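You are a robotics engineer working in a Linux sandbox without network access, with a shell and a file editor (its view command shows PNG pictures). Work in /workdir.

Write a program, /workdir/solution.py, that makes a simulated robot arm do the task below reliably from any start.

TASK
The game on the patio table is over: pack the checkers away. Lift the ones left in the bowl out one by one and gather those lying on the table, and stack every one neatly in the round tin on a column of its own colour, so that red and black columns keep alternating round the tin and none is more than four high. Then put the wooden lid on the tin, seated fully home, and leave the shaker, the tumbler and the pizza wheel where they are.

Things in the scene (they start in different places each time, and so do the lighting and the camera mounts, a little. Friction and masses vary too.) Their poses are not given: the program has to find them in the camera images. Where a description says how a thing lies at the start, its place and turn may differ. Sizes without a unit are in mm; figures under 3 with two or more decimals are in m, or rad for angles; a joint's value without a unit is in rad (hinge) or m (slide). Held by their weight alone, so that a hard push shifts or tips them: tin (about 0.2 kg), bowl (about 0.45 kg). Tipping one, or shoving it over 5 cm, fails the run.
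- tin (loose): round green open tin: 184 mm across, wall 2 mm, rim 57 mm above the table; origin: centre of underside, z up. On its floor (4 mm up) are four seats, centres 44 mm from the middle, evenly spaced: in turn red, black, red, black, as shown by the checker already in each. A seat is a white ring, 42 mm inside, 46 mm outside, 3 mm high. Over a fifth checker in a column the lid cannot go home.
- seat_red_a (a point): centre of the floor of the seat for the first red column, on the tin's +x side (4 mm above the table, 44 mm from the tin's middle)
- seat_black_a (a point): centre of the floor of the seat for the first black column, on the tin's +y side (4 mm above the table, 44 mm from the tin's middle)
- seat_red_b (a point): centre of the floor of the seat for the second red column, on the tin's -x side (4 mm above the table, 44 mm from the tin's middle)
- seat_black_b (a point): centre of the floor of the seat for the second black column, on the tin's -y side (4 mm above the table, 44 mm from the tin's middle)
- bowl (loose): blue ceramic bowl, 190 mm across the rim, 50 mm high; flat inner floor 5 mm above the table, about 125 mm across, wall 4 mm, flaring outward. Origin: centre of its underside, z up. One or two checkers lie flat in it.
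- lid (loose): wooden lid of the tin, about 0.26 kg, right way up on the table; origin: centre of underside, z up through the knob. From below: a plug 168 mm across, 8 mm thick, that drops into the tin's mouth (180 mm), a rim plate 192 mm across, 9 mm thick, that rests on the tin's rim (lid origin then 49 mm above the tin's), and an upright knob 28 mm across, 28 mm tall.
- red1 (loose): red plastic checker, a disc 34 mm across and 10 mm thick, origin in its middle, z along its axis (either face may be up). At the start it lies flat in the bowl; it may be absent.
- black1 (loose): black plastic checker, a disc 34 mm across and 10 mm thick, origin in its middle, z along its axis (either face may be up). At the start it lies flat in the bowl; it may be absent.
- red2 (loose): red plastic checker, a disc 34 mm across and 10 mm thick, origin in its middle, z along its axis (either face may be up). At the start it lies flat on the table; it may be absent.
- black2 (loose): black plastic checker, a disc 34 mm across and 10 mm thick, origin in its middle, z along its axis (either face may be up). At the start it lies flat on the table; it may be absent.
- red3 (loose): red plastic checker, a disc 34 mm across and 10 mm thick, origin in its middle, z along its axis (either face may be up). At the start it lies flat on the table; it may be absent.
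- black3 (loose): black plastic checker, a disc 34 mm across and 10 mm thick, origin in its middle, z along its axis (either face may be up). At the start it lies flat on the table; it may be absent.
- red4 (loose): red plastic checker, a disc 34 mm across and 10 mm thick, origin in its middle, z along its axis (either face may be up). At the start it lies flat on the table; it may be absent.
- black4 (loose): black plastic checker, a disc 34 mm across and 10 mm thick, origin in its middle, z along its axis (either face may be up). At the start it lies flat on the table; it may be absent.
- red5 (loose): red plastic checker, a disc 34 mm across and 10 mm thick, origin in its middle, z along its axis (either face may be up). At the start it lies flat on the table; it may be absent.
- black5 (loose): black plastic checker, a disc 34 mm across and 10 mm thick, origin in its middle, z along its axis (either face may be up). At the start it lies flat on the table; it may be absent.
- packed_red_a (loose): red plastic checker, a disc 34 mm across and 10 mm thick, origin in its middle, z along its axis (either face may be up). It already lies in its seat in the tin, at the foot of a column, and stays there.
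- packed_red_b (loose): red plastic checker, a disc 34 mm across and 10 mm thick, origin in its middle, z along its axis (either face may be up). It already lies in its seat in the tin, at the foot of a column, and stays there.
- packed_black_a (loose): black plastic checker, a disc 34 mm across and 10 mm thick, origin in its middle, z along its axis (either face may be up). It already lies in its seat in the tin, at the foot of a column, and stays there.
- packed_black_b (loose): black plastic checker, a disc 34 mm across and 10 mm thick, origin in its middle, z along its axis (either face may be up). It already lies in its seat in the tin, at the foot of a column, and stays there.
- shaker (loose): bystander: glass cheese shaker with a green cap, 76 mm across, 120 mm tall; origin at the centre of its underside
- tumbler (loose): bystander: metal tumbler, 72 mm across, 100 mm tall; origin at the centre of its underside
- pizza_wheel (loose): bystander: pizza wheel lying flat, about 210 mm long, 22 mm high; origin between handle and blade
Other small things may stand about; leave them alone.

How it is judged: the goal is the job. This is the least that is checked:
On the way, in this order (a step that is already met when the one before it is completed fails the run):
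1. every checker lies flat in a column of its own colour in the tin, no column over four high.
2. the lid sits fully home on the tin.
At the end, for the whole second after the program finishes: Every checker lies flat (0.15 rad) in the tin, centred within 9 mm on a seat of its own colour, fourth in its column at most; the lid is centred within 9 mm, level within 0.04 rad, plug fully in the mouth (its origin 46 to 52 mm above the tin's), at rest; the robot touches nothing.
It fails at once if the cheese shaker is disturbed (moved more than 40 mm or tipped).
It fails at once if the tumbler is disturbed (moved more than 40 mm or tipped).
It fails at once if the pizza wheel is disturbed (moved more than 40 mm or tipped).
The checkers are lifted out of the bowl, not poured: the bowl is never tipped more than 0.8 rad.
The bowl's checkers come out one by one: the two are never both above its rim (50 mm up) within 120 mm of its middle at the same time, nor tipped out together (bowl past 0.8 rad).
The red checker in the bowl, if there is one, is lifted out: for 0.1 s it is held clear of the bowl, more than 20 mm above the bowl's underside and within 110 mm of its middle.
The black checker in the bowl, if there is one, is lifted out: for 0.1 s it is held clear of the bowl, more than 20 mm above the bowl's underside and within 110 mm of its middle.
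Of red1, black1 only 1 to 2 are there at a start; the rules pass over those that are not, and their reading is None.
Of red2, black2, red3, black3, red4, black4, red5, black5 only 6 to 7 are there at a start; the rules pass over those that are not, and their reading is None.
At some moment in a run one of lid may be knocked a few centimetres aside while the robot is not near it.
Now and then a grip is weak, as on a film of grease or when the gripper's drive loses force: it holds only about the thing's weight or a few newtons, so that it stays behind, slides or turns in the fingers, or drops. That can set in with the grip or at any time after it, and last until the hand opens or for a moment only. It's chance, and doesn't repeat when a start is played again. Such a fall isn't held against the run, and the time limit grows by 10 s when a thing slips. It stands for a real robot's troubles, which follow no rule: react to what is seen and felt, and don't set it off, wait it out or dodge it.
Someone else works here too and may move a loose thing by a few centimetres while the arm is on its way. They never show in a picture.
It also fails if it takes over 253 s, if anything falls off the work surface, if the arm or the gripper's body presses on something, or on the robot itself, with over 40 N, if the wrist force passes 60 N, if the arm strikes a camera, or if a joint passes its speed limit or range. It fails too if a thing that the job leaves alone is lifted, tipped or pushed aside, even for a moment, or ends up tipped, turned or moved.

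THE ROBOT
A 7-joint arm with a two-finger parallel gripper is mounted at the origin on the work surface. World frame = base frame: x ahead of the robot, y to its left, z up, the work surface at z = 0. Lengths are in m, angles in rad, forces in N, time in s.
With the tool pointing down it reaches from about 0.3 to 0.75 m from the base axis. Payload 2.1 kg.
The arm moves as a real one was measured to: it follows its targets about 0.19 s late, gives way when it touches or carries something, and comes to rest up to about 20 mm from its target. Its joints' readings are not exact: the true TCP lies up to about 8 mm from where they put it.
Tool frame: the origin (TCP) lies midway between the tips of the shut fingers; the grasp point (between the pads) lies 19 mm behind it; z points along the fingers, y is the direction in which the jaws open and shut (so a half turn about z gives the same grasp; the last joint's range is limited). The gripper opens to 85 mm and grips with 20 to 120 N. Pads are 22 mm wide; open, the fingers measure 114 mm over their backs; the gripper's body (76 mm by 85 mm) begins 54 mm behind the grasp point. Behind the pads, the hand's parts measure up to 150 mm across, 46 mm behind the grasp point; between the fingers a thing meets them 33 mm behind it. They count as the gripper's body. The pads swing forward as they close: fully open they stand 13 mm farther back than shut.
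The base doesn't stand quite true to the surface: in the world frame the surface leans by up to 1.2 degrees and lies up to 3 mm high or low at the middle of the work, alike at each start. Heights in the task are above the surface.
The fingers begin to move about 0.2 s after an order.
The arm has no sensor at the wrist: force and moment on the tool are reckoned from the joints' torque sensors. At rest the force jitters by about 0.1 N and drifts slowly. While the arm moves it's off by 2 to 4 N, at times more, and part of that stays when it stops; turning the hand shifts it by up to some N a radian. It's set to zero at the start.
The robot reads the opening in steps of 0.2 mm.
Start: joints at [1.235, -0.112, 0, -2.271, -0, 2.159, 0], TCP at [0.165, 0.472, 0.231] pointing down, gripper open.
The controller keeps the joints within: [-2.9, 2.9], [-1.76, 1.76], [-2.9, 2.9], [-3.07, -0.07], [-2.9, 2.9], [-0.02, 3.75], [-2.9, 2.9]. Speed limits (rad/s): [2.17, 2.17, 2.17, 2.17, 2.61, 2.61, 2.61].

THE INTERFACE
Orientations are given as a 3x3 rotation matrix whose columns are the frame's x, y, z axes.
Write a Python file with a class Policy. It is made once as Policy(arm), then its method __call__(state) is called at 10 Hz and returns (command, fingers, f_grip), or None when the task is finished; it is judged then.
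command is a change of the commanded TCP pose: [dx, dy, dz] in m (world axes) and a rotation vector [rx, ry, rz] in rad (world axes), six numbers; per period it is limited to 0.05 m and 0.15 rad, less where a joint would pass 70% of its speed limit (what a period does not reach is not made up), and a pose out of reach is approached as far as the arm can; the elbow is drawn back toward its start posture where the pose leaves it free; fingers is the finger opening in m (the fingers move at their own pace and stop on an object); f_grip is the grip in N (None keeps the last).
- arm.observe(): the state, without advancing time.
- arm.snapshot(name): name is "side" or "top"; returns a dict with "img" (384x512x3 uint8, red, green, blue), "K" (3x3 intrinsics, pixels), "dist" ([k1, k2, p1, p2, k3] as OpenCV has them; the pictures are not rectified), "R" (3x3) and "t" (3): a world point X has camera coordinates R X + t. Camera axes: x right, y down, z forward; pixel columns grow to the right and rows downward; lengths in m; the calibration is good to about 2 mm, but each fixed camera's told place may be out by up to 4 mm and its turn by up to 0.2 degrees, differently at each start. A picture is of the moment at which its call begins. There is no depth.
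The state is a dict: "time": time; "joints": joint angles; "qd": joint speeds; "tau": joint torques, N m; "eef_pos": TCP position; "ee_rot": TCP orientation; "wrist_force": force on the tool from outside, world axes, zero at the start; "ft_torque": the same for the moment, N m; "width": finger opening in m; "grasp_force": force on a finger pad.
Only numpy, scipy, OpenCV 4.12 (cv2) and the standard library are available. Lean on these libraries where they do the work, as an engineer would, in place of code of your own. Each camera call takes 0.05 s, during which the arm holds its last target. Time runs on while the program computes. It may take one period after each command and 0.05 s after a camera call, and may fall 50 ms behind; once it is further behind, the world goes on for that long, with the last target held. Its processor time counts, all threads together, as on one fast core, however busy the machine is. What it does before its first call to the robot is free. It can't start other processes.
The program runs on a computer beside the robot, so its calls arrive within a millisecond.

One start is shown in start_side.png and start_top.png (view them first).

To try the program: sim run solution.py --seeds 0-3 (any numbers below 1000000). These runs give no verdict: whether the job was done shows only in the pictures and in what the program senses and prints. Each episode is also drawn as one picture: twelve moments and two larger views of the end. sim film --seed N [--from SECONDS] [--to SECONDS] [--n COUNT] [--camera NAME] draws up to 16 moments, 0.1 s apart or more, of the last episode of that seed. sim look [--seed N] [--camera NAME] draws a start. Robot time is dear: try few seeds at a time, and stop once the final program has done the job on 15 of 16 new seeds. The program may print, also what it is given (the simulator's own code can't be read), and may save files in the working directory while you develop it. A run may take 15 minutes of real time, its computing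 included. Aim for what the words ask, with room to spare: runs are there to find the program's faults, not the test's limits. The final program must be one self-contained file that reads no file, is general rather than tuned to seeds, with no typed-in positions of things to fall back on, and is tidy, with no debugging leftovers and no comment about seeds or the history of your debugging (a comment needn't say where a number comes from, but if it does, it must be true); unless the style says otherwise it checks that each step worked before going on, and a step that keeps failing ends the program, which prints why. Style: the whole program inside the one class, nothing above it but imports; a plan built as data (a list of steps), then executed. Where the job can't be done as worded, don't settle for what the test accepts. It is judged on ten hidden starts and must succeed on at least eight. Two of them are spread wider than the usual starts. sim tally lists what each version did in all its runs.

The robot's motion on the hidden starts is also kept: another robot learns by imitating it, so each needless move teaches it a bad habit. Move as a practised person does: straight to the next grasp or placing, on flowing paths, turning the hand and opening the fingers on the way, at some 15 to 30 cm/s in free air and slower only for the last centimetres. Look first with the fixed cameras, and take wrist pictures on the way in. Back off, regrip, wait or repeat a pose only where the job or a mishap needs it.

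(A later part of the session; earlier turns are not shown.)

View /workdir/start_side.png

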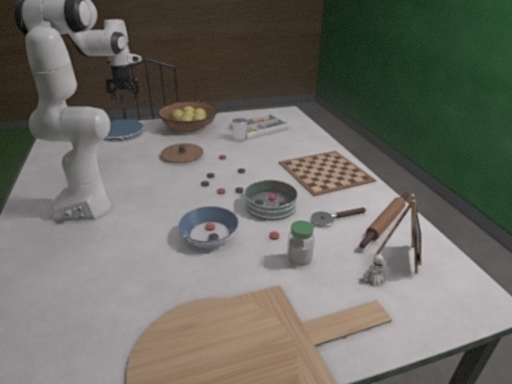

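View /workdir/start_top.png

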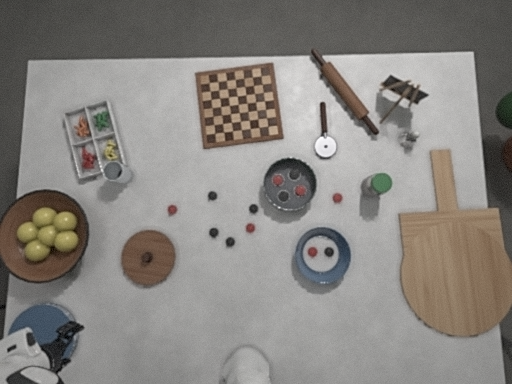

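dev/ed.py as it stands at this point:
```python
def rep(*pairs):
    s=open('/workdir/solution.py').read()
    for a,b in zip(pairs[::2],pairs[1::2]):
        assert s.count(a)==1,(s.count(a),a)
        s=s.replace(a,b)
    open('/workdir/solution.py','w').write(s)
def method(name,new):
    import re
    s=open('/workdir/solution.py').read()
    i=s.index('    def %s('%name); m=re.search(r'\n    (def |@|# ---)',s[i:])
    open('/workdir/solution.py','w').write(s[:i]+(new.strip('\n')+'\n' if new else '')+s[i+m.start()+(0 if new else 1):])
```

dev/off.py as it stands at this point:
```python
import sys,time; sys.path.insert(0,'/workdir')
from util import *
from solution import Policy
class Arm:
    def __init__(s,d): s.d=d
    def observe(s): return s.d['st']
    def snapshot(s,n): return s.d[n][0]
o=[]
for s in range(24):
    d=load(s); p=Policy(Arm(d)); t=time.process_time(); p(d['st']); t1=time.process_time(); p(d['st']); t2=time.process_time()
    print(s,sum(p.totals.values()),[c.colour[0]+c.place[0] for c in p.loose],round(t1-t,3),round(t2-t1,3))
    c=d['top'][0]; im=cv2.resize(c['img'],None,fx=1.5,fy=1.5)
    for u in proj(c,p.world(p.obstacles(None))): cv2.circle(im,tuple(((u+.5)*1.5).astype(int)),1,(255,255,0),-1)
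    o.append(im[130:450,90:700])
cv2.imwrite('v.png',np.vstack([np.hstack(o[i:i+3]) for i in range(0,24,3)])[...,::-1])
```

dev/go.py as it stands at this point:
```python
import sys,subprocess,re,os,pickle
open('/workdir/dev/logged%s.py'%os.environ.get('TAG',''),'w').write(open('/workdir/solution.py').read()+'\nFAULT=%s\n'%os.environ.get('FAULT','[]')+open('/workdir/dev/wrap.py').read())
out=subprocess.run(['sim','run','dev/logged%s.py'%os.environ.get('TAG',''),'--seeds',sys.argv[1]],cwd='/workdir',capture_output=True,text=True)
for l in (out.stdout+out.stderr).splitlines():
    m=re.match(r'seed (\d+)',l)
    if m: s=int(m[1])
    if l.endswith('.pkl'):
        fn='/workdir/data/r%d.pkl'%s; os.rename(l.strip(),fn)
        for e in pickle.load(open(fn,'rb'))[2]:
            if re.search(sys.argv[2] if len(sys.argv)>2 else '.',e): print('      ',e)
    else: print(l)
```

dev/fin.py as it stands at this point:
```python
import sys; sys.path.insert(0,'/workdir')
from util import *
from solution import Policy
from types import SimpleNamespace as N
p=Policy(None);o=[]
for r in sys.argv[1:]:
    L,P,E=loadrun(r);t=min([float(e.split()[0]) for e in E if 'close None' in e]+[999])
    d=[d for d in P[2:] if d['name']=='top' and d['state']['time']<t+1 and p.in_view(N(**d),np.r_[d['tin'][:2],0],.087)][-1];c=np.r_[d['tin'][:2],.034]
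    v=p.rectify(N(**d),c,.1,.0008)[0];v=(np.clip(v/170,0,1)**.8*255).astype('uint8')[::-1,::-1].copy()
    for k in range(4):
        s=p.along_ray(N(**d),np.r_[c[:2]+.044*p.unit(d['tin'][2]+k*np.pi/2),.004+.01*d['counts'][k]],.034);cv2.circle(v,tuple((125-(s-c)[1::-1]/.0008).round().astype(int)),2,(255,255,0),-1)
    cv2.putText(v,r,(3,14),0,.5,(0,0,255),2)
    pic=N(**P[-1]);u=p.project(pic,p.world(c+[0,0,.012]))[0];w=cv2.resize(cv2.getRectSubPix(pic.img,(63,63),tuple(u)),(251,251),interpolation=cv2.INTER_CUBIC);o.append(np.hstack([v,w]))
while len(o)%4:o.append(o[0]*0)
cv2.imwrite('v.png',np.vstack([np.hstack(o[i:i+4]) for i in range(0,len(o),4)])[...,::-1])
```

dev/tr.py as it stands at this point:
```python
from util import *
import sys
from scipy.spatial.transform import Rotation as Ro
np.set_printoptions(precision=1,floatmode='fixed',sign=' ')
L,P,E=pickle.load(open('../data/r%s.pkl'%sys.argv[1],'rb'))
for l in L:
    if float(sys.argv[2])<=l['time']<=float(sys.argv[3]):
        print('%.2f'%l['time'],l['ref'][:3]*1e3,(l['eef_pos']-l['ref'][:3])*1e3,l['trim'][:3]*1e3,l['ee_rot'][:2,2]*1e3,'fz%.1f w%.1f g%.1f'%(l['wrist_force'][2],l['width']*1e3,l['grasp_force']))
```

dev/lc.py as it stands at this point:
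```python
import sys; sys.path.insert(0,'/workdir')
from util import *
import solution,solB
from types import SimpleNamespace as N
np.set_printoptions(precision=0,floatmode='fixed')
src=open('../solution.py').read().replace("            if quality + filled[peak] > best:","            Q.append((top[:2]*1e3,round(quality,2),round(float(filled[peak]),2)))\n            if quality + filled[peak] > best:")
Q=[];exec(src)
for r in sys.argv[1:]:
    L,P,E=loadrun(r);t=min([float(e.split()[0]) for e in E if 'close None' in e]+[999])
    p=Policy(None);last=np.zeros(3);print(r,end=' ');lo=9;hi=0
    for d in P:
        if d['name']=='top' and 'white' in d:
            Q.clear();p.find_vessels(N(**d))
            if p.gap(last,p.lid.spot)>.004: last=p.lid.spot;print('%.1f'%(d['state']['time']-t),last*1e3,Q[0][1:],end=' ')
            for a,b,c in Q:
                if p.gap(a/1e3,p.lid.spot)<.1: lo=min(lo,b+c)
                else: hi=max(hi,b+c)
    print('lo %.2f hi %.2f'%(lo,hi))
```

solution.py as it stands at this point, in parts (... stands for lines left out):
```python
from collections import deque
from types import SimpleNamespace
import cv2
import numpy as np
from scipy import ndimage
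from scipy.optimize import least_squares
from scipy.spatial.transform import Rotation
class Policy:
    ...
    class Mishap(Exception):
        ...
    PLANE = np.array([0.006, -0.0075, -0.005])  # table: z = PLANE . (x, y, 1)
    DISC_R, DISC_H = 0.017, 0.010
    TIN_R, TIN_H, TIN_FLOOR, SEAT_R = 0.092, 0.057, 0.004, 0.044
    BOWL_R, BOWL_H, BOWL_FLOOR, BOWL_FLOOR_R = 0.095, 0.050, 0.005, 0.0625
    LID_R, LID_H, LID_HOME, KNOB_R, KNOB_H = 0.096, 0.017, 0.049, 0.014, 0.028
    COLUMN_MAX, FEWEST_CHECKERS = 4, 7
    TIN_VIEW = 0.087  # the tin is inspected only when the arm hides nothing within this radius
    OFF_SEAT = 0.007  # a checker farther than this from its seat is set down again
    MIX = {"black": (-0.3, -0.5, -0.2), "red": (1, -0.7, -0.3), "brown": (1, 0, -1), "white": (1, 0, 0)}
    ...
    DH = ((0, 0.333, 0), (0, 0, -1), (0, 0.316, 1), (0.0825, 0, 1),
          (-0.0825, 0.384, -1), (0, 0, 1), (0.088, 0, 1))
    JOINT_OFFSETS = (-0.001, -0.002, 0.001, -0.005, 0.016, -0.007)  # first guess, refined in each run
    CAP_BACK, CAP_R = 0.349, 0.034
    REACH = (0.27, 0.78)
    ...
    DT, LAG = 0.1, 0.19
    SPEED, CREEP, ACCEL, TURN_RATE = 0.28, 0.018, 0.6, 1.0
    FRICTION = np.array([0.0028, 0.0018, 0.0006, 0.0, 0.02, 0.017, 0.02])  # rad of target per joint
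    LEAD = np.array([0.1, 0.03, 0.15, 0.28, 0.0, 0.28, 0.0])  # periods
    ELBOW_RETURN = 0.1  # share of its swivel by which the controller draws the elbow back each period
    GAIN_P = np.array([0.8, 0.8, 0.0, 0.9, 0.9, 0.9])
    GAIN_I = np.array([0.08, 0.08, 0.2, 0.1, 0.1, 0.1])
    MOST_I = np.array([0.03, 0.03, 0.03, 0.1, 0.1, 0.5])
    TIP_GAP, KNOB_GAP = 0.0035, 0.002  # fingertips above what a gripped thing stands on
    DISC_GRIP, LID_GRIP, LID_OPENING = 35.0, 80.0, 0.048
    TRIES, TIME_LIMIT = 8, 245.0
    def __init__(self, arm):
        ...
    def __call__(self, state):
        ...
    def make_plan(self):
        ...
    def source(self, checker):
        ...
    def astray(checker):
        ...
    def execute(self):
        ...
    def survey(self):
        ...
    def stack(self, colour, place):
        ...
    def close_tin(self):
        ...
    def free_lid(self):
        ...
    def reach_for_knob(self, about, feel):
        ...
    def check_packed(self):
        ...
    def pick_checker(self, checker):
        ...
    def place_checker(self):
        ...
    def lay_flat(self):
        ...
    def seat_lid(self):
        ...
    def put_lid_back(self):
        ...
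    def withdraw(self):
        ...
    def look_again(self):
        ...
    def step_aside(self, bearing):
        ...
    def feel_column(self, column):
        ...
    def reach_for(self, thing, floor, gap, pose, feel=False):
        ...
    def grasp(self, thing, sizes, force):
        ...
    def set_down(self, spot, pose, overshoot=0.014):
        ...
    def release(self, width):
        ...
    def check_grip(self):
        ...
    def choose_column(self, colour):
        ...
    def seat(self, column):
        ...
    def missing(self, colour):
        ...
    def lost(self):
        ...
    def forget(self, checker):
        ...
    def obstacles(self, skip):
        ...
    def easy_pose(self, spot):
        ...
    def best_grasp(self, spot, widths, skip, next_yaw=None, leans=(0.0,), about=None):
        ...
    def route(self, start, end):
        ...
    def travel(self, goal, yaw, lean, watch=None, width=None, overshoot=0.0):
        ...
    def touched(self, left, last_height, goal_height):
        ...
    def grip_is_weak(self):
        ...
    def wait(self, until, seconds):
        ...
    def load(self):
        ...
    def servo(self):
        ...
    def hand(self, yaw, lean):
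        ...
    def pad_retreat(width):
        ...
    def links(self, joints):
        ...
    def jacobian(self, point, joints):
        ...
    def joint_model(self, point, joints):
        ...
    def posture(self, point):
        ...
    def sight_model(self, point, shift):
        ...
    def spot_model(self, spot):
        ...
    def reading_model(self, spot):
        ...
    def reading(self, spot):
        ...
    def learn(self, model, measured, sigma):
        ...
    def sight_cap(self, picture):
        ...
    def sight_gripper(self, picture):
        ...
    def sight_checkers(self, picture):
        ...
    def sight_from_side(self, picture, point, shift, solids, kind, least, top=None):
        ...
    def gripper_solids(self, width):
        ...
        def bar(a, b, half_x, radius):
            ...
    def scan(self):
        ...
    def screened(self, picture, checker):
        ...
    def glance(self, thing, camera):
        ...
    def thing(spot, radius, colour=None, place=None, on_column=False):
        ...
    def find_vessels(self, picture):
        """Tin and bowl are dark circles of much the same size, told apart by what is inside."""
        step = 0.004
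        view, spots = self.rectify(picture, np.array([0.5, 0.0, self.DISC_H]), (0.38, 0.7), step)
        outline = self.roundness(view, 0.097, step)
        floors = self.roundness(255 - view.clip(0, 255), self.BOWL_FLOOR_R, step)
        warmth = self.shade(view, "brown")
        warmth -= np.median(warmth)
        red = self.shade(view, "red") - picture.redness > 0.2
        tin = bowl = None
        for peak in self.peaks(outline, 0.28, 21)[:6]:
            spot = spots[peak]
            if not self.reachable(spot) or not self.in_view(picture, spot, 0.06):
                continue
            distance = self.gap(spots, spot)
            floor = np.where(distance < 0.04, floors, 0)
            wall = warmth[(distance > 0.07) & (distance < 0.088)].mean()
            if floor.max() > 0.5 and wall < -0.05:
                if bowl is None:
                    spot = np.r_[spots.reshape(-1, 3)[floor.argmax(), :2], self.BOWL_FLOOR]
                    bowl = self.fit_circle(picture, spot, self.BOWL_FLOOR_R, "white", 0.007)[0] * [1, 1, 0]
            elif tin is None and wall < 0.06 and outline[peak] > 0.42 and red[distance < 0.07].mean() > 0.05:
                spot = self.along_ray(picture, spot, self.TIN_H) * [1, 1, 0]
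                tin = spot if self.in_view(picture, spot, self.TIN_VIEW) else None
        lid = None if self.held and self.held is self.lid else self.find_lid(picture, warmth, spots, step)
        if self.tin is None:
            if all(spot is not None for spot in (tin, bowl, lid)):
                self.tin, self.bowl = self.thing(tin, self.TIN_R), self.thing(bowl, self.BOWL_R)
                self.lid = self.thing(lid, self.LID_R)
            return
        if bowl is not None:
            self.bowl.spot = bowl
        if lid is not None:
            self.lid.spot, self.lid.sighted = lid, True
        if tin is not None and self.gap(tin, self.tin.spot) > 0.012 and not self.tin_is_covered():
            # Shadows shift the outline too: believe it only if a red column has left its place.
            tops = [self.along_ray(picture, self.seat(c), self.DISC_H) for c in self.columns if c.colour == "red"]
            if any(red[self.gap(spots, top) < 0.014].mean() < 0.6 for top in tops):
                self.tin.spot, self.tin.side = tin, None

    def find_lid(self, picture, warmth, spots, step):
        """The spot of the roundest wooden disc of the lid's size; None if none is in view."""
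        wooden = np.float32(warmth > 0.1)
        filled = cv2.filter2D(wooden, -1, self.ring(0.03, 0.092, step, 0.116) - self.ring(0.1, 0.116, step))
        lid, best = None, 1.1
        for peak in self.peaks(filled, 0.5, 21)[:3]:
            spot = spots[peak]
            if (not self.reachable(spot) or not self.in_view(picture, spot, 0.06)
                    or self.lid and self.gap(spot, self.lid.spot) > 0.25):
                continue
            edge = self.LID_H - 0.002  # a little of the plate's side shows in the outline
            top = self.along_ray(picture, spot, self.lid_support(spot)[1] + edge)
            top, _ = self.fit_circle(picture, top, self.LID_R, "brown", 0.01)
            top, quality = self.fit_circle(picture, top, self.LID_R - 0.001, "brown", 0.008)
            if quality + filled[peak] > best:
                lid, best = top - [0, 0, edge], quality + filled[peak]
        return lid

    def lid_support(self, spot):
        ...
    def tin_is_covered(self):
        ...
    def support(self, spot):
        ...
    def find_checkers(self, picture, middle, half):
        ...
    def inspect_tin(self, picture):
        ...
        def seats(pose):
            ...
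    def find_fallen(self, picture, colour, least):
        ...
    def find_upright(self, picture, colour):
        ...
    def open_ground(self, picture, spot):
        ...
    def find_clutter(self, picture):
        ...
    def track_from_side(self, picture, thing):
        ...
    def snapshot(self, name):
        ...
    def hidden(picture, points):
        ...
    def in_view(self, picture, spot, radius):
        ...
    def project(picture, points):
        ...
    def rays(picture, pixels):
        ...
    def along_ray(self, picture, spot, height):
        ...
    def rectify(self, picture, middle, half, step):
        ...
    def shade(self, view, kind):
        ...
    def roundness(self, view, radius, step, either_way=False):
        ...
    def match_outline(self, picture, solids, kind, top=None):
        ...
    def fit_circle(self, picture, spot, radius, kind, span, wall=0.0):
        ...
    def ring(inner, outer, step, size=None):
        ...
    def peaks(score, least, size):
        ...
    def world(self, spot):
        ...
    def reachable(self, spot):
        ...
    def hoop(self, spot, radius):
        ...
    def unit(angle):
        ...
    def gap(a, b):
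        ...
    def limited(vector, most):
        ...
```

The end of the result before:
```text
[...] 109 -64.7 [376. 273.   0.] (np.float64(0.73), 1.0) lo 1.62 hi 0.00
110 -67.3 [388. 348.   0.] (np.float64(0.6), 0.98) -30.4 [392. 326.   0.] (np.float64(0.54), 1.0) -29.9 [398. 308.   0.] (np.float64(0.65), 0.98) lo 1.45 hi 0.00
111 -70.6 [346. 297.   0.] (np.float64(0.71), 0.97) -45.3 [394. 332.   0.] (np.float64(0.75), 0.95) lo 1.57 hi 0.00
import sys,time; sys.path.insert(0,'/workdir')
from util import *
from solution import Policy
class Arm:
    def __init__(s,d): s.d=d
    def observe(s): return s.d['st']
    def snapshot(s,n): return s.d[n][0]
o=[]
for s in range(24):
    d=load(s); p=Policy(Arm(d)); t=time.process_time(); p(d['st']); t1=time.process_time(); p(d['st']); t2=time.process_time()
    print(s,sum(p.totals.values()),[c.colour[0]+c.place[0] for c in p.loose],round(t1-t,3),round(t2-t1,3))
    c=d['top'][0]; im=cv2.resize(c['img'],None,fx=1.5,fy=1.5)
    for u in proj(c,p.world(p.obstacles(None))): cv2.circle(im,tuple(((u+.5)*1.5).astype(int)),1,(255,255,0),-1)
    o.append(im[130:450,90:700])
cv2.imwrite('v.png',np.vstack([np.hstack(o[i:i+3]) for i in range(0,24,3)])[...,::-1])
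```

```bash
cd /workdir/dev && python3 - <<'E'
from ed import *
rep('''or self.lid and self.gap(spot, self.lid.spot) > 0.25):''','''or self.lid and self.lid.sighted and self.gap(spot, self.lid.spot) > 0.2):''',
'''            self.lid.spot, self.lid.sighted = lid, True
''','''            still = self.lid.sighted and self.gap(lid, self.lid.spot) < 0.005
            self.lid.spot, self.lid.sighted = 0.7 * self.lid.spot + 0.3 * lid if still else lid, True
''')
E
sed -i 's/Q.clear();p.find/Q.clear();p.lid and setattr(p.lid,"sighted",False);p.find/; s/Q\[0\]\[1:\]/"%.2f %.2f"%Q[0][1:]/' lc.py
export OPENBLAS_NUM_THREADS=1; (python3 lc.py 20 21 22 23 >a.log & python3 lc.py 100 101 102 103 >b.log & python3 lc.py 104 105 106 107 > c.log & python3 lc.py 108 109 110 111 >d.log; wait); echo; cat [a-d].log
```

```text

20 -63.1 [356. 362.   0.] 0.77 1.00 -33.2 [353. 365.   0.] 0.56 0.97 -25.6 [356. 362.   0.] 0.65 0.99 4.9 [491. 101.  30.] 0.52 0.99 11.8 [477. 147.   0.] 0.75 1.00 lo 1.35 hi 0.00
21 -72.0 [346. 367.   0.] 0.73 0.99 -39.2 [329. 341.   0.] 0.79 0.99 -33.4 [307. 310.   0.] 0.67 0.99 5.7 [607.  92.  54.] 0.62 0.67 12.9 [606.  76.  54.] 0.65 0.60 27.7 [605.  65.  54.] 0.71 0.62 47.7 [295. 305.   0.] 0.68 0.95 lo 1.13 hi 0.00
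22 -65.8 [312. 315.   0.] 0.67 0.99 12.7 [314. 311.   0.] 0.62 0.93 lo 1.51 hi 0.00
23 -53.7 [ 387. -285.    0.] 0.58 0.99 -20.3 [ 330. -287.    0.] 0.54 1.00 18.3 [ 321. -274.    0.] 0.50 0.99 lo 1.49 hi 0.00
100 -75.8 [523. 409.   0.] 0.73 0.96 -58.1 [559. 414.   0.] 0.62 0.96 lo 1.49 hi 0.94
101 -71.7 [ 434. -383.    0.] 0.73 0.99 -41.4 [ 384. -362.    0.] 0.69 0.99 lo 1.55 hi 0.00
102 -65.2 [ 334. -341.    0.] 0.65 0.97 -15.1 [ 370. -327.    0.] 0.62 0.98 lo 1.47 hi 0.00
103 -70.1 [457. 319.   0.] 0.69 1.00 -38.2 [441. 360.   0.] 0.85 0.97 -37.7 [434. 381.   0.] 0.81 0.98 lo 1.64 hi 0.00
104 -67.8 [458. 238.   0.] 0.71 0.98 -40.8 [423. 258.   0.] 0.60 0.99 -40.3 [398. 275.   0.] 0.69 0.99 lo 1.42 hi 0.00
105 -64.1 [ 394. -375.    0.] 0.69 0.98 -21.3 [ 350. -349.    0.] 0.60 0.97 lo 1.49 hi 0.00
106 -58.9 [479. 247.   0.] 0.75 1.00 -6.3 [471. 211.   0.] 0.71 0.99 lo 1.69 hi 0.00
107 -63.5 [ 343. -294.    0.] 0.85 0.98 -46.1 [ 364. -328.    0.] 0.81 0.96 lo 1.61 hi 0.00
108 -64.0 [ 520. -368.    0.] 0.83 1.00 -31.7 [ 552. -396.    0.] 0.66 0.95 lo 1.60 hi 0.00
109 -64.7 [376. 273.   0.] 0.73 1.00 lo 1.62 hi 0.00
110 -67.3 [388. 348.   0.] 0.60 0.98 -30.4 [392. 326.   0.] 0.54 1.00 -29.9 [398. 308.   0.] 0.65 0.98 lo 1.45 hi 0.00
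111 -70.6 [346. 297.   0.] 0.71 0.97 -45.3 [394. 332.   0.] 0.75 0.95 lo 1.57 hi 0.94
```

```bash
cd /workdir/dev && python3 - <<'E'
from ed import *
rep('np.float32(warmth > 0.1)','np.float32(warmth > 0.06)')
E
export OPENBLAS_NUM_THREADS=1; (python3 lc.py 20 21 >a.log & python3 lc.py 100 111 4 >b.log & python3 off.py | cut -d' ' -f1,2 | tr '\n' ';' > c.log; wait); cat [a-c].log
F='INJ|early (None|-?[3-9])|[1-9].. TIN|MISS|room (-|[0-3]\.)|lean -?0.3|ti$|close None'
(TAG=a FAULT="[(0,.25,(.1,.3))]" python3 go.py 20 "$F" > a.log &
TAG=b FAULT="[(0,.12,(.08,.3))]" python3 go.py 21 "$F" > b.log &
TAG=c FAULT="[(2,.2,(.07,.3)),(6,.07,(.07,.3))]" python3 go.py 11 "$F" > c.log &
TAG=d FAULT="[(1,.5,(.05,.3)),(7,.06,(.04,.07))]" python3 go.py 12 "$F" > d.log & wait); cat a.log b.log c.log d.log; python3 fin.py 20 21 11 12
```

View /workdir/dev/v.png

```text
20 -63.1 [356. 362.   0.] 0.77 0.91 -33.2 [353. 365.   0.] 0.56 0.91 -25.6 [356. 362.   0.] 0.65 0.90 4.9 [491. 101.  30.] 0.52 0.96 11.8 [477. 147.   0.] 0.75 0.95 lo 0.95 hi 0.00
21 -72.0 [346. 367.   0.] 0.73 0.87 -39.2 [329. 341.   0.] 0.79 0.90 -33.4 [307. 309.   0.] 0.74 0.89 5.7 [607.  92.  54.] 0.56 0.57 12.9 [605.  75.  54.] 0.69 0.54 21.7 [613.  73.  53.] 0.65 0.53 27.7 [605.  66.  54.] 0.75 0.57 29.0 [613.  66.  53.] 0.65 0.57 47.7 [294. 305.   0.] 0.73 0.89 lo 0.88 hi 0.00
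100 -75.8 [523. 409.   0.] 0.73 0.90 -58.1 [559. 414.   0.] 0.62 0.88 lo 1.43 hi 1.03
111 -70.6 [346. 297.   0.] 0.71 0.86 -45.3 [394. 332.   0.] 0.73 0.86 lo 1.48 hi 0.00
4 -57.6 [ 470. -397.    0.] 0.67 0.89 lo 1.47 hi 0.00
0 13;1 12;2 13;3 12;4 12;5 11;6 13;7 13;8 13;9 13;10 12;11 12;12 13;13 12;14 13;15 11;16 11;17 12;18 12;19 13;20 12;21 13;22 12;23 11;seed 20: ran (78.07 s, 0.72 s of it while the program computed)
  peaks (forces smoothed over 0.04 s; joint_speed as a share of its limit): {'wrist_N': 22.74, 'joint_speed': 0.52}; upsets: ['red2 was moved 26 mm at 4.4 s']
  printed:
    11.1 s, stack black bowl: it slipped out of the fingers
    22.7 s, stack black astray: the fingers closed to 0 mm
    30.0 s, stack black astray: the fingers did not come down where expected
    37.7 s, stack black astray: the fingers did not come down where expected
    45.4 s, stack black astray: the fingers did not come down where expected
    53.2 s, stack black astray: the fingers did not come down where expected
    61.0 s, stack black astray: the fingers did not come down where expected
    68.8 s, stack black astray: the fingers did not come down where expected
    76.5 s, stack black astray: the fingers did not come down where expected
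    Stopping: this step failed 8 times.
       13.4 MISSING 0 1 rta rta rta bta bta bta bta
       15.9 MISSING 0 1 rta rta rta bta bta bta bta
       18.3 MISSING 0 1 rta rta rta bta bta bta bta
       18.5 pose [539.4 -40.4  17.5] yaw 0.81 lean 0.0 w 44 room -1.3
       22.7 MISSING 0 1 rta rta bta bta rta bta bta
       25.1 MISSING 0 1 rta rta rta bta bta bta bta
       27.5 MISSING 0 1 rta rta rta bta bta bta bta
       27.5 pose [ 619.3 -107.3    7.5] yaw 1.99 lean 0.3 w 50 room -3.4
       30.0 MISSING 0 1 rta rta rta bta bta bta bta
       32.5 TIN shift [ 4.6 -7.4  0. ]
       32.5 MISSING 0 1 rta rta rta bta bta bta bta
       34.9 MISSING 0 1 rta rta rta bta bta bta bta
       34.9 pose [ 620.7 -117.1    7.5] yaw 1.97 lean 0.3 w 44 room -4.1
       37.7 MISSING 0 1 rta rta rta bta bta bta bta
       40.2 MISSING 0 1 rta rta rta bta bta bta bta
       42.6 MISSING 0 1 rta rta rta bta bta bta bta
       42.6 pose [ 619.7 -125.7    7.5] yaw 1.88 lean 0.3 w 44 room -4.1
       45.4 MISSING 0 1 rta rta rta bta bta bta bta
       47.9 TIN shift [ 6.5 -8.4  0. ]
       47.9 MISSING 0 1 rta rta rta bta bta bta bta
       50.4 MISSING 0 1 rta rta rta bta bta bta bta
       50.4 pose [ 625.4 -134.1    7.5] yaw 1.87 lean 0.3 w 50 room -4.2
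       53.2 MISSING 0 1 rta rta rta bta bta bta bta
       55.7 TIN shift [ 5.9 -8.5  0. ]
       55.7 MISSING 0 1 rta rta rta bta bta bta bta
       58.2 MISSING 0 1 rta rta rta bta bta bta bta
       58.2 pose [ 627.8 -145.2    7.5] yaw 1.85 lean 0.3 w 44 room -4.8
       61.0 MISSING 0 1 rta rta rta bta bta bta bta
       63.5 TIN shift [ 2.8 -8.6  0. ]
       63.5 MISSING 0 1 rta rta rta bta bta bta bta
       66.0 MISSING 0 1 rta rta rta bta bta bta bta
       66.0 pose [ 617.2 -149.8    7.5] yaw 1.76 lean 0.3 w 44 room -0.1
       68.8 MISSING 0 1 rta rta rta bta bta bta bta
       71.3 TIN shift [-1.9 -6.4  0. ]
       71.3 MISSING 0 1 rta rta rta bta bta bta bta
       73.7 MISSING 0 1 rta rta rta bta bta bta bta
       73.7 pose [ 621.1 -159.7    7.5] yaw 1.83 lean 0.3 w 44 room -2.6
seed 20 drawn, picture: /workdir/pics/film_85_20.png
1 run
seed 21: ran (100.0 s, 0.75 s of it while the program computed)
  peaks (forces smoothed over 0.04 s; joint_speed as a share of its limit): {'wrist_N': 9.47, 'joint_speed': 0.48}; upsets: ['lid knocked at 32.6 s']
  printed:
    75.4 s, close_tin: it slipped out of the fingers
    Done: columns of [3, 3, 3, 4], lid home.
       72.0 close None None [ 1.9 -0.5 14.6]
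       74.8 INJECT
       81.0 close None None [-1.2  0.9 14.3]
       92.1 close None None [-0.6 -0.4 19.6]
       97.0 down early -7.7 err [-0.6 -0.2] corr [-0.1 -7.   1.9] load [-0.9  1.4  3.6 -0.1  0.3 -0.1]
seed 21 drawn, picture: /workdir/pics/film_83_21.png
1 run
seed 11: ran (75.82 s, 0.67 s of it while the program computed)
  peaks (forces smoothed over 0.04 s; joint_speed as a share of its limit): {'wrist_N': 9.9, 'joint_speed': 0.6}; upsets: ['lid knocked at 27.2 s']
  printed:
    17.0 s, stack black table: it slipped out of the fingers
    24.4 s, stack black astray: the fingers did not come down where expected
    29.8 s, stack black astray: the fingers did not come down where expected
    35.1 s, stack black astray: the fingers did not come down where expected
    43.0 s, stack black astray: the fingers did not come down where expected
    50.8 s, stack black astray: the fingers did not come down where expected
    60.9 s, stack black astray: the fingers closed to 0 mm
    66.4 s, stack black astray: the fingers did not come down where expected
    74.2 s, stack black astray: the fingers did not come down where expected
    Stopping: this step failed 8 times.
       16.4 INJECT
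       19.1 MISSING 0 1 rta rta rta bta bta bta
       21.3 MISSING 0 1 bta rta rta rta bta bta
       21.5 pose [531.3  28.3   7.5] yaw 1.57 lean 0.0 w 56 room -8.8
       24.4 MISSING 0 1 rta bta rta rta bta bta
       26.7 MISSING 0 1 bta rta rta rta bta bta
       26.7 pose [533.   29.5   7.5] yaw 1.66 lean 0.0 w 50 room -9.1
       29.8 MISSING 0 1 rta bta rta rta bta bta
       32.1 MISSING 0 1 bta rta rta rta bta bta
       32.1 pose [535.6  30.7   7.5] yaw 0.94 lean 0.0 w 44 room -5.8
       35.1 MISSING 0 1 rta bta rta rta bta bta
       37.4 MISSING 0 1 bta rta rta rta bta bta
       40.0 MISSING 0 1 rta rta rta bta bta bta
       40.0 pose [533.9  30.2   7.5] yaw 0.94 lean 0.0 w 44 room -7.1
       43.0 MISSING 0 1 rta bta rta rta bta bta
       45.3 MISSING 0 1 bta rta rta rta bta bta
       47.8 MISSING 0 1 rta rta rta bta bta bta
       47.8 pose [535.9  30.4   7.5] yaw 0.94 lean 0.0 w 44 room -5.9
       50.8 MISSING 0 1 rta bta rta rta bta bta
       53.2 MISSING 0 1 bta rta rta rta bta bta
       60.9 MISSING 0 1 rta rta rta bta bta bta
       60.9 pose [536.1  30.7   7.5] yaw 0.94 lean 0.0 w 44 room -5.5
       66.4 MISSING 0 1 rta bta rta rta bta bta
       68.7 MISSING 0 1 bta rta rta rta bta bta
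       71.2 MISSING 0 1 rta rta rta bta bta bta
       71.2 pose [534.   29.6   7.5] yaw 0.94 lean 0.0 w 44 room -7.5
seed 11 drawn, picture: /workdir/pics/film_86_11.png
1 run
seed 12: ran (96.99 s, 1.04 s of it while the program computed)
  peaks (forces smoothed over 0.04 s; joint_speed as a share of its limit): {'wrist_N': 7.09, 'joint_speed': 0.45}; upsets: ['lid knocked at 10.1 s']
  printed:
    6.7 s, stack black bowl: it slipped out of the fingers
    20.3 s, stack red bowl: it stayed behind
    44.8 s, stack red table: it slipped out of the fingers
    Done: columns of [3, 4, 3, 3], lid home.
       6.1 INJECT
       6.7 MISSING 0 1 rbo rta bta rta rta bta bta bta
       44.2 INJECT
       49.5 scan bta bta bta bta rti
       55.4 pose [588.   49.1  27.5] yaw 0.08 lean 0.0 w 56 room -0.6
       89.0 close None None [ 0.   1.2 14.3]
       93.9 down early -8.5 err [2.2 0.4] corr [ 7.4 -6.8  2.5] load [-1.7  0.4  2.1 -0.2 -0.2  0.2]
seed 12 drawn, picture: /workdir/pics/film_84_12.png
1 run
```

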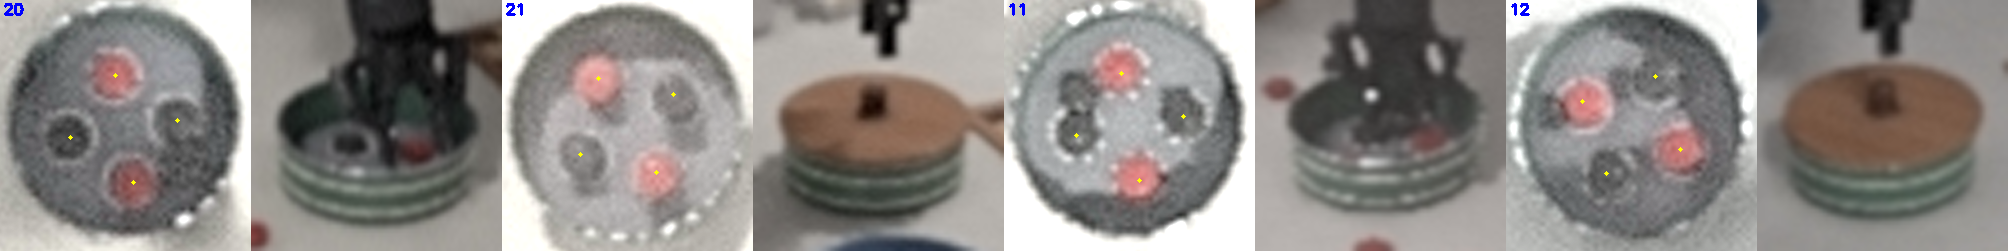

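```bash
cd /workdir/dev && cat tv.py; python3 tv.py 20:0.2:13.4:18.3:27.5:42.6:73.7 11:14:19.1:21.3:32.1:47.8:71.2; python3 tr.py 20 8.6 11.3; python3 tr.py 20 29 30.1;  python3 tr.py 11 23.4 24.5
```

View /workdir/dev/t.png

```text
import sys; sys.path.insert(0,'/workdir')
from util import *
from solution import Policy
from types import SimpleNamespace as N
p=Policy(None);o=[]
for a in sys.argv[1:]:
    r,*ts=a.split(':');P=[d for d in loadrun(r)[1][2:] if d['name']=='top' and p.in_view(N(**d),np.r_[d['tin'][:2],.014],.07)]
    for t in ts:
        d=min(P,key=lambda d:abs(d['state']['time']-float(t)));c=np.r_[d['tin'][:2],.024]
        v=p.rectify(N(**d),c,.13,.0009)[0][::-1,::-1]; v=(np.clip(v/190,0,1)**.8*255).astype('uint8').copy(); cv2.putText(v,'%s: %.0f %s'%(r,d['state']['time'],d['counts']),(3,14),0,.5,(0,0,255),2);o.append(v)
while len(o)%6:o.append(o[0]*0)
cv2.imwrite('t.png',np.vstack([np.hstack(o[i:i+6]) for i in range(0,len(o),6)])[...,::-1])
8.62 [ 446.2 -256.5   96.0] [-44.5 -54.0  -2.1] [-0.4  4.9  3.9] [-1.5 11.3] fz2.1 w31.8 g34.7
8.78 [ 463.9 -234.9   96.0] [-39.7 -45.4   0.5] [-0.8  4.6  3.4] [ 0.6  9.3] fz0.6 w31.8 g34.7
8.88 [ 482.0 -213.4   96.0] [-46.0 -48.1   0.1] [-0.7  4.2  3.3] [-0.6  9.4] fz0.4 w31.8 g34.7
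9.03 [ 499.9 -191.9   96.0] [-45.7 -40.9   1.3] [-0.4  3.6  3.8] [ 1.0  8.7] fz1.0 w31.8 g34.7
9.12 [ 517.7 -170.3   96.0] [-52.0 -46.1   2.7] [-0.2  3.3  4.1] [ 1.8  7.7] fz0.2 w31.8 g34.7
9.28 [ 535.5 -148.7   96.0] [-48.9 -41.9   4.8] [ 0.2  2.9  4.6] [ 3.6  6.2] fz1.6 w31.8 g34.7
9.38 [ 553.2 -127.0   95.9] [-53.8 -47.7   5.4] [ 0.5  2.7  4.9] [ 3.5  5.2] fz1.7 w31.8 g34.7
9.53 [ 570.9 -105.5   93.8] [-49.8 -43.1   8.2] [ 1.1  2.2  5.4] [ 4.0  4.0] fz0.8 w31.8 g34.7
9.62 [587.4 -85.3  85.3] [-53.2 -47.2  16.8] [ 6.9  0.4  7.1] [ 3.5  3.1] fz0.7 w31.8 g34.7
9.78 [592.7 -78.9  68.4] [-36.6 -27.6  33.6] [ 8.5 -1.7  5.8] [ 5.6  1.3] fz1.6 w31.8 g34.7
9.88 [593.1 -79.4  54.1] [-22.9 -12.4  45.8] [ 6.7 -2.4  4.5] [11.2 -3.3] fz1.8 w31.8 g34.7
10.03 [593.3 -79.7  43.8] [-7.9  4.3 43.5] [ 6.3 -2.3  4.4] [15.4 -8.4] fz2.2 w31.8 g34.7
10.12 [593.5 -80.0  36.4] [-5.0  7.2 37.5] [ 6.1 -2.8  4.1] [13.1 -8.3] fz1.0 w31.8 g34.7
10.28 [593.6 -80.1  31.1] [-5.2  6.3 22.4] [ 6.4 -3.1  3.7] [ 6.4 -6.3] fz0.9 w31.8 g34.7
10.38 [593.7 -80.2  27.3] [-5.2  5.7 17.3] [ 6.9 -3.4  3.4] [ 3.8 -5.5] fz1.8 w31.8 g34.7
10.53 [593.8 -80.3  24.5] [-4.4  4.5 11.9] [ 7.2 -3.5  2.9] [ 3.2 -5.3] fz-0.4 w31.8 g34.7
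10.62 [593.8 -80.4  22.5] [-3.6  3.9 10.9] [ 7.5 -3.7  2.3] [ 3.6 -5.3] fz1.0 w31.8 g34.7
10.78 [593.8 -80.4  20.7] [-2.8  2.9  9.0] [ 7.5 -3.3  1.5] [ 4.4 -5.6] fz1.6 w31.8 g34.7
10.88 [593.8 -80.4  18.9] [-2.4  2.3  8.7] [ 7.5 -3.0  0.8] [ 4.5 -5.8] fz1.4 w33.5 g4.7
10.97 [593.8 -80.4  17.1] [-2.2  1.8  8.4] [ 7.6 -2.5  0.1] [ 4.5 -5.9] fz1.5 w33.9 g0.3
11.07 [593.8 -80.4  21.1] [-2.0  1.4  2.8] [ 1.4 -1.4 -1.4] [ 4.8 -6.0] fz10.6 w19.5 g4.9
11.18 [593.8 -80.4  26.5] [-0.7  0.8 -1.9] [-2.6  0.0 -2.8] [ 7.1 -6.6] fz5.2 w3.4 g1.7
11.28 [593.8 -80.4  33.8] [-0.8  0.7 -9.4] [-3.1  1.0 -3.2] [ 6.8 -6.6] fz4.5 w0.0 g1.2
29.07 [ 564.5 -139.4  119.9] [-62.6 -30.9   7.8] [15.1 -3.3  5.9] [  27.7 -216.8] fz-0.9 w49.9 g0.0
29.23 [ 589.2 -126.9  116.3] [-56.0 -27.3  11.5] [15.6 -2.5  6.1] [  52.1 -242.3] fz-1.9 w49.9 g0.0
29.32 [ 611.1 -115.9  103.5] [-59.1 -28.6  23.9] [15.5 -1.8  5.2] [  68.1 -257.3] fz0.1 w49.9 g0.0
29.48 [ 621.8 -110.5   78.9] [-40.0 -18.2  47.3] [12.5 -0.7  1.3] [  95.5 -279.4] fz-0.8 w49.9 g0.0
29.57 [ 622.3 -110.3   58.1] [-24.4  -9.7  63.4] [ 8.8 -1.9 -0.5] [ 110.1 -294.3] fz0.4 w49.9 g0.0
29.73 [ 622.3 -110.3   43.2] [-5.4  2.0 55.7] [ 8.3 -2.0  0.2] [ 143.1 -310.0] fz-0.3 w49.9 g0.0
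29.82 [ 622.3 -110.4   32.4] [-3.1  5.6 44.5] [ 7.9 -2.3  0.1] [ 145.4 -310.4] fz-0.7 w49.9 g0.0
29.98 [ 622.3 -110.4   56.9] [-3.6  2.6 -6.0] [-2.7 -9.8 -4.0] [ 141.8 -315.0] fz19.6 w50.1 g11.9
23.48 [ 542.3   25.8   38.2] [-6.2 -3.5 65.4] [ 8.3 -8.0 -7.5] [ 37.5 -15.2] fz2.8 w55.9 g0.0
23.62 [ 542.4   25.8   27.1] [-3.6  2.7 43.1] [ 8.1 -7.7 -7.5] [ 28.3 -11.1] fz0.7 w55.9 g0.0
23.73 [ 542.3   25.8   19.2] [-4.7  1.9 31.4] [ 8.0 -7.6 -7.6] [19.7 -8.6] fz0.3 w55.9 g0.0
23.88 [ 542.3   25.8   13.4] [-5.0 -0.1 16.9] [ 8.2 -7.3 -7.7] [13.2 -6.5] fz0.4 w55.9 g0.0
23.98 [ 542.3   25.8    9.3] [-4.2 -0.4 13.8] [ 8.3 -7.1 -7.8] [11.8 -5.7] fz0.8 w55.9 g0.0
24.12 [ 542.3   25.8    6.3] [-3.2  0.4  9.6] [ 8.3 -7.1 -8.0] [11.2 -5.5] fz1.0 w55.9 g0.0
24.23 [ 542.2   25.8    4.2] [-2.7  1.0  8.5] [ 8.4 -7.2 -8.2] [10.5 -5.8] fz1.5 w55.9 g0.0
24.38 [ 542.2   25.8   15.0] [-2.1  1.2 -6.0] [ -2.4  -7.2 -10.3] [ 9.7 -6.5] fz9.8 w56.1 g4.2
```

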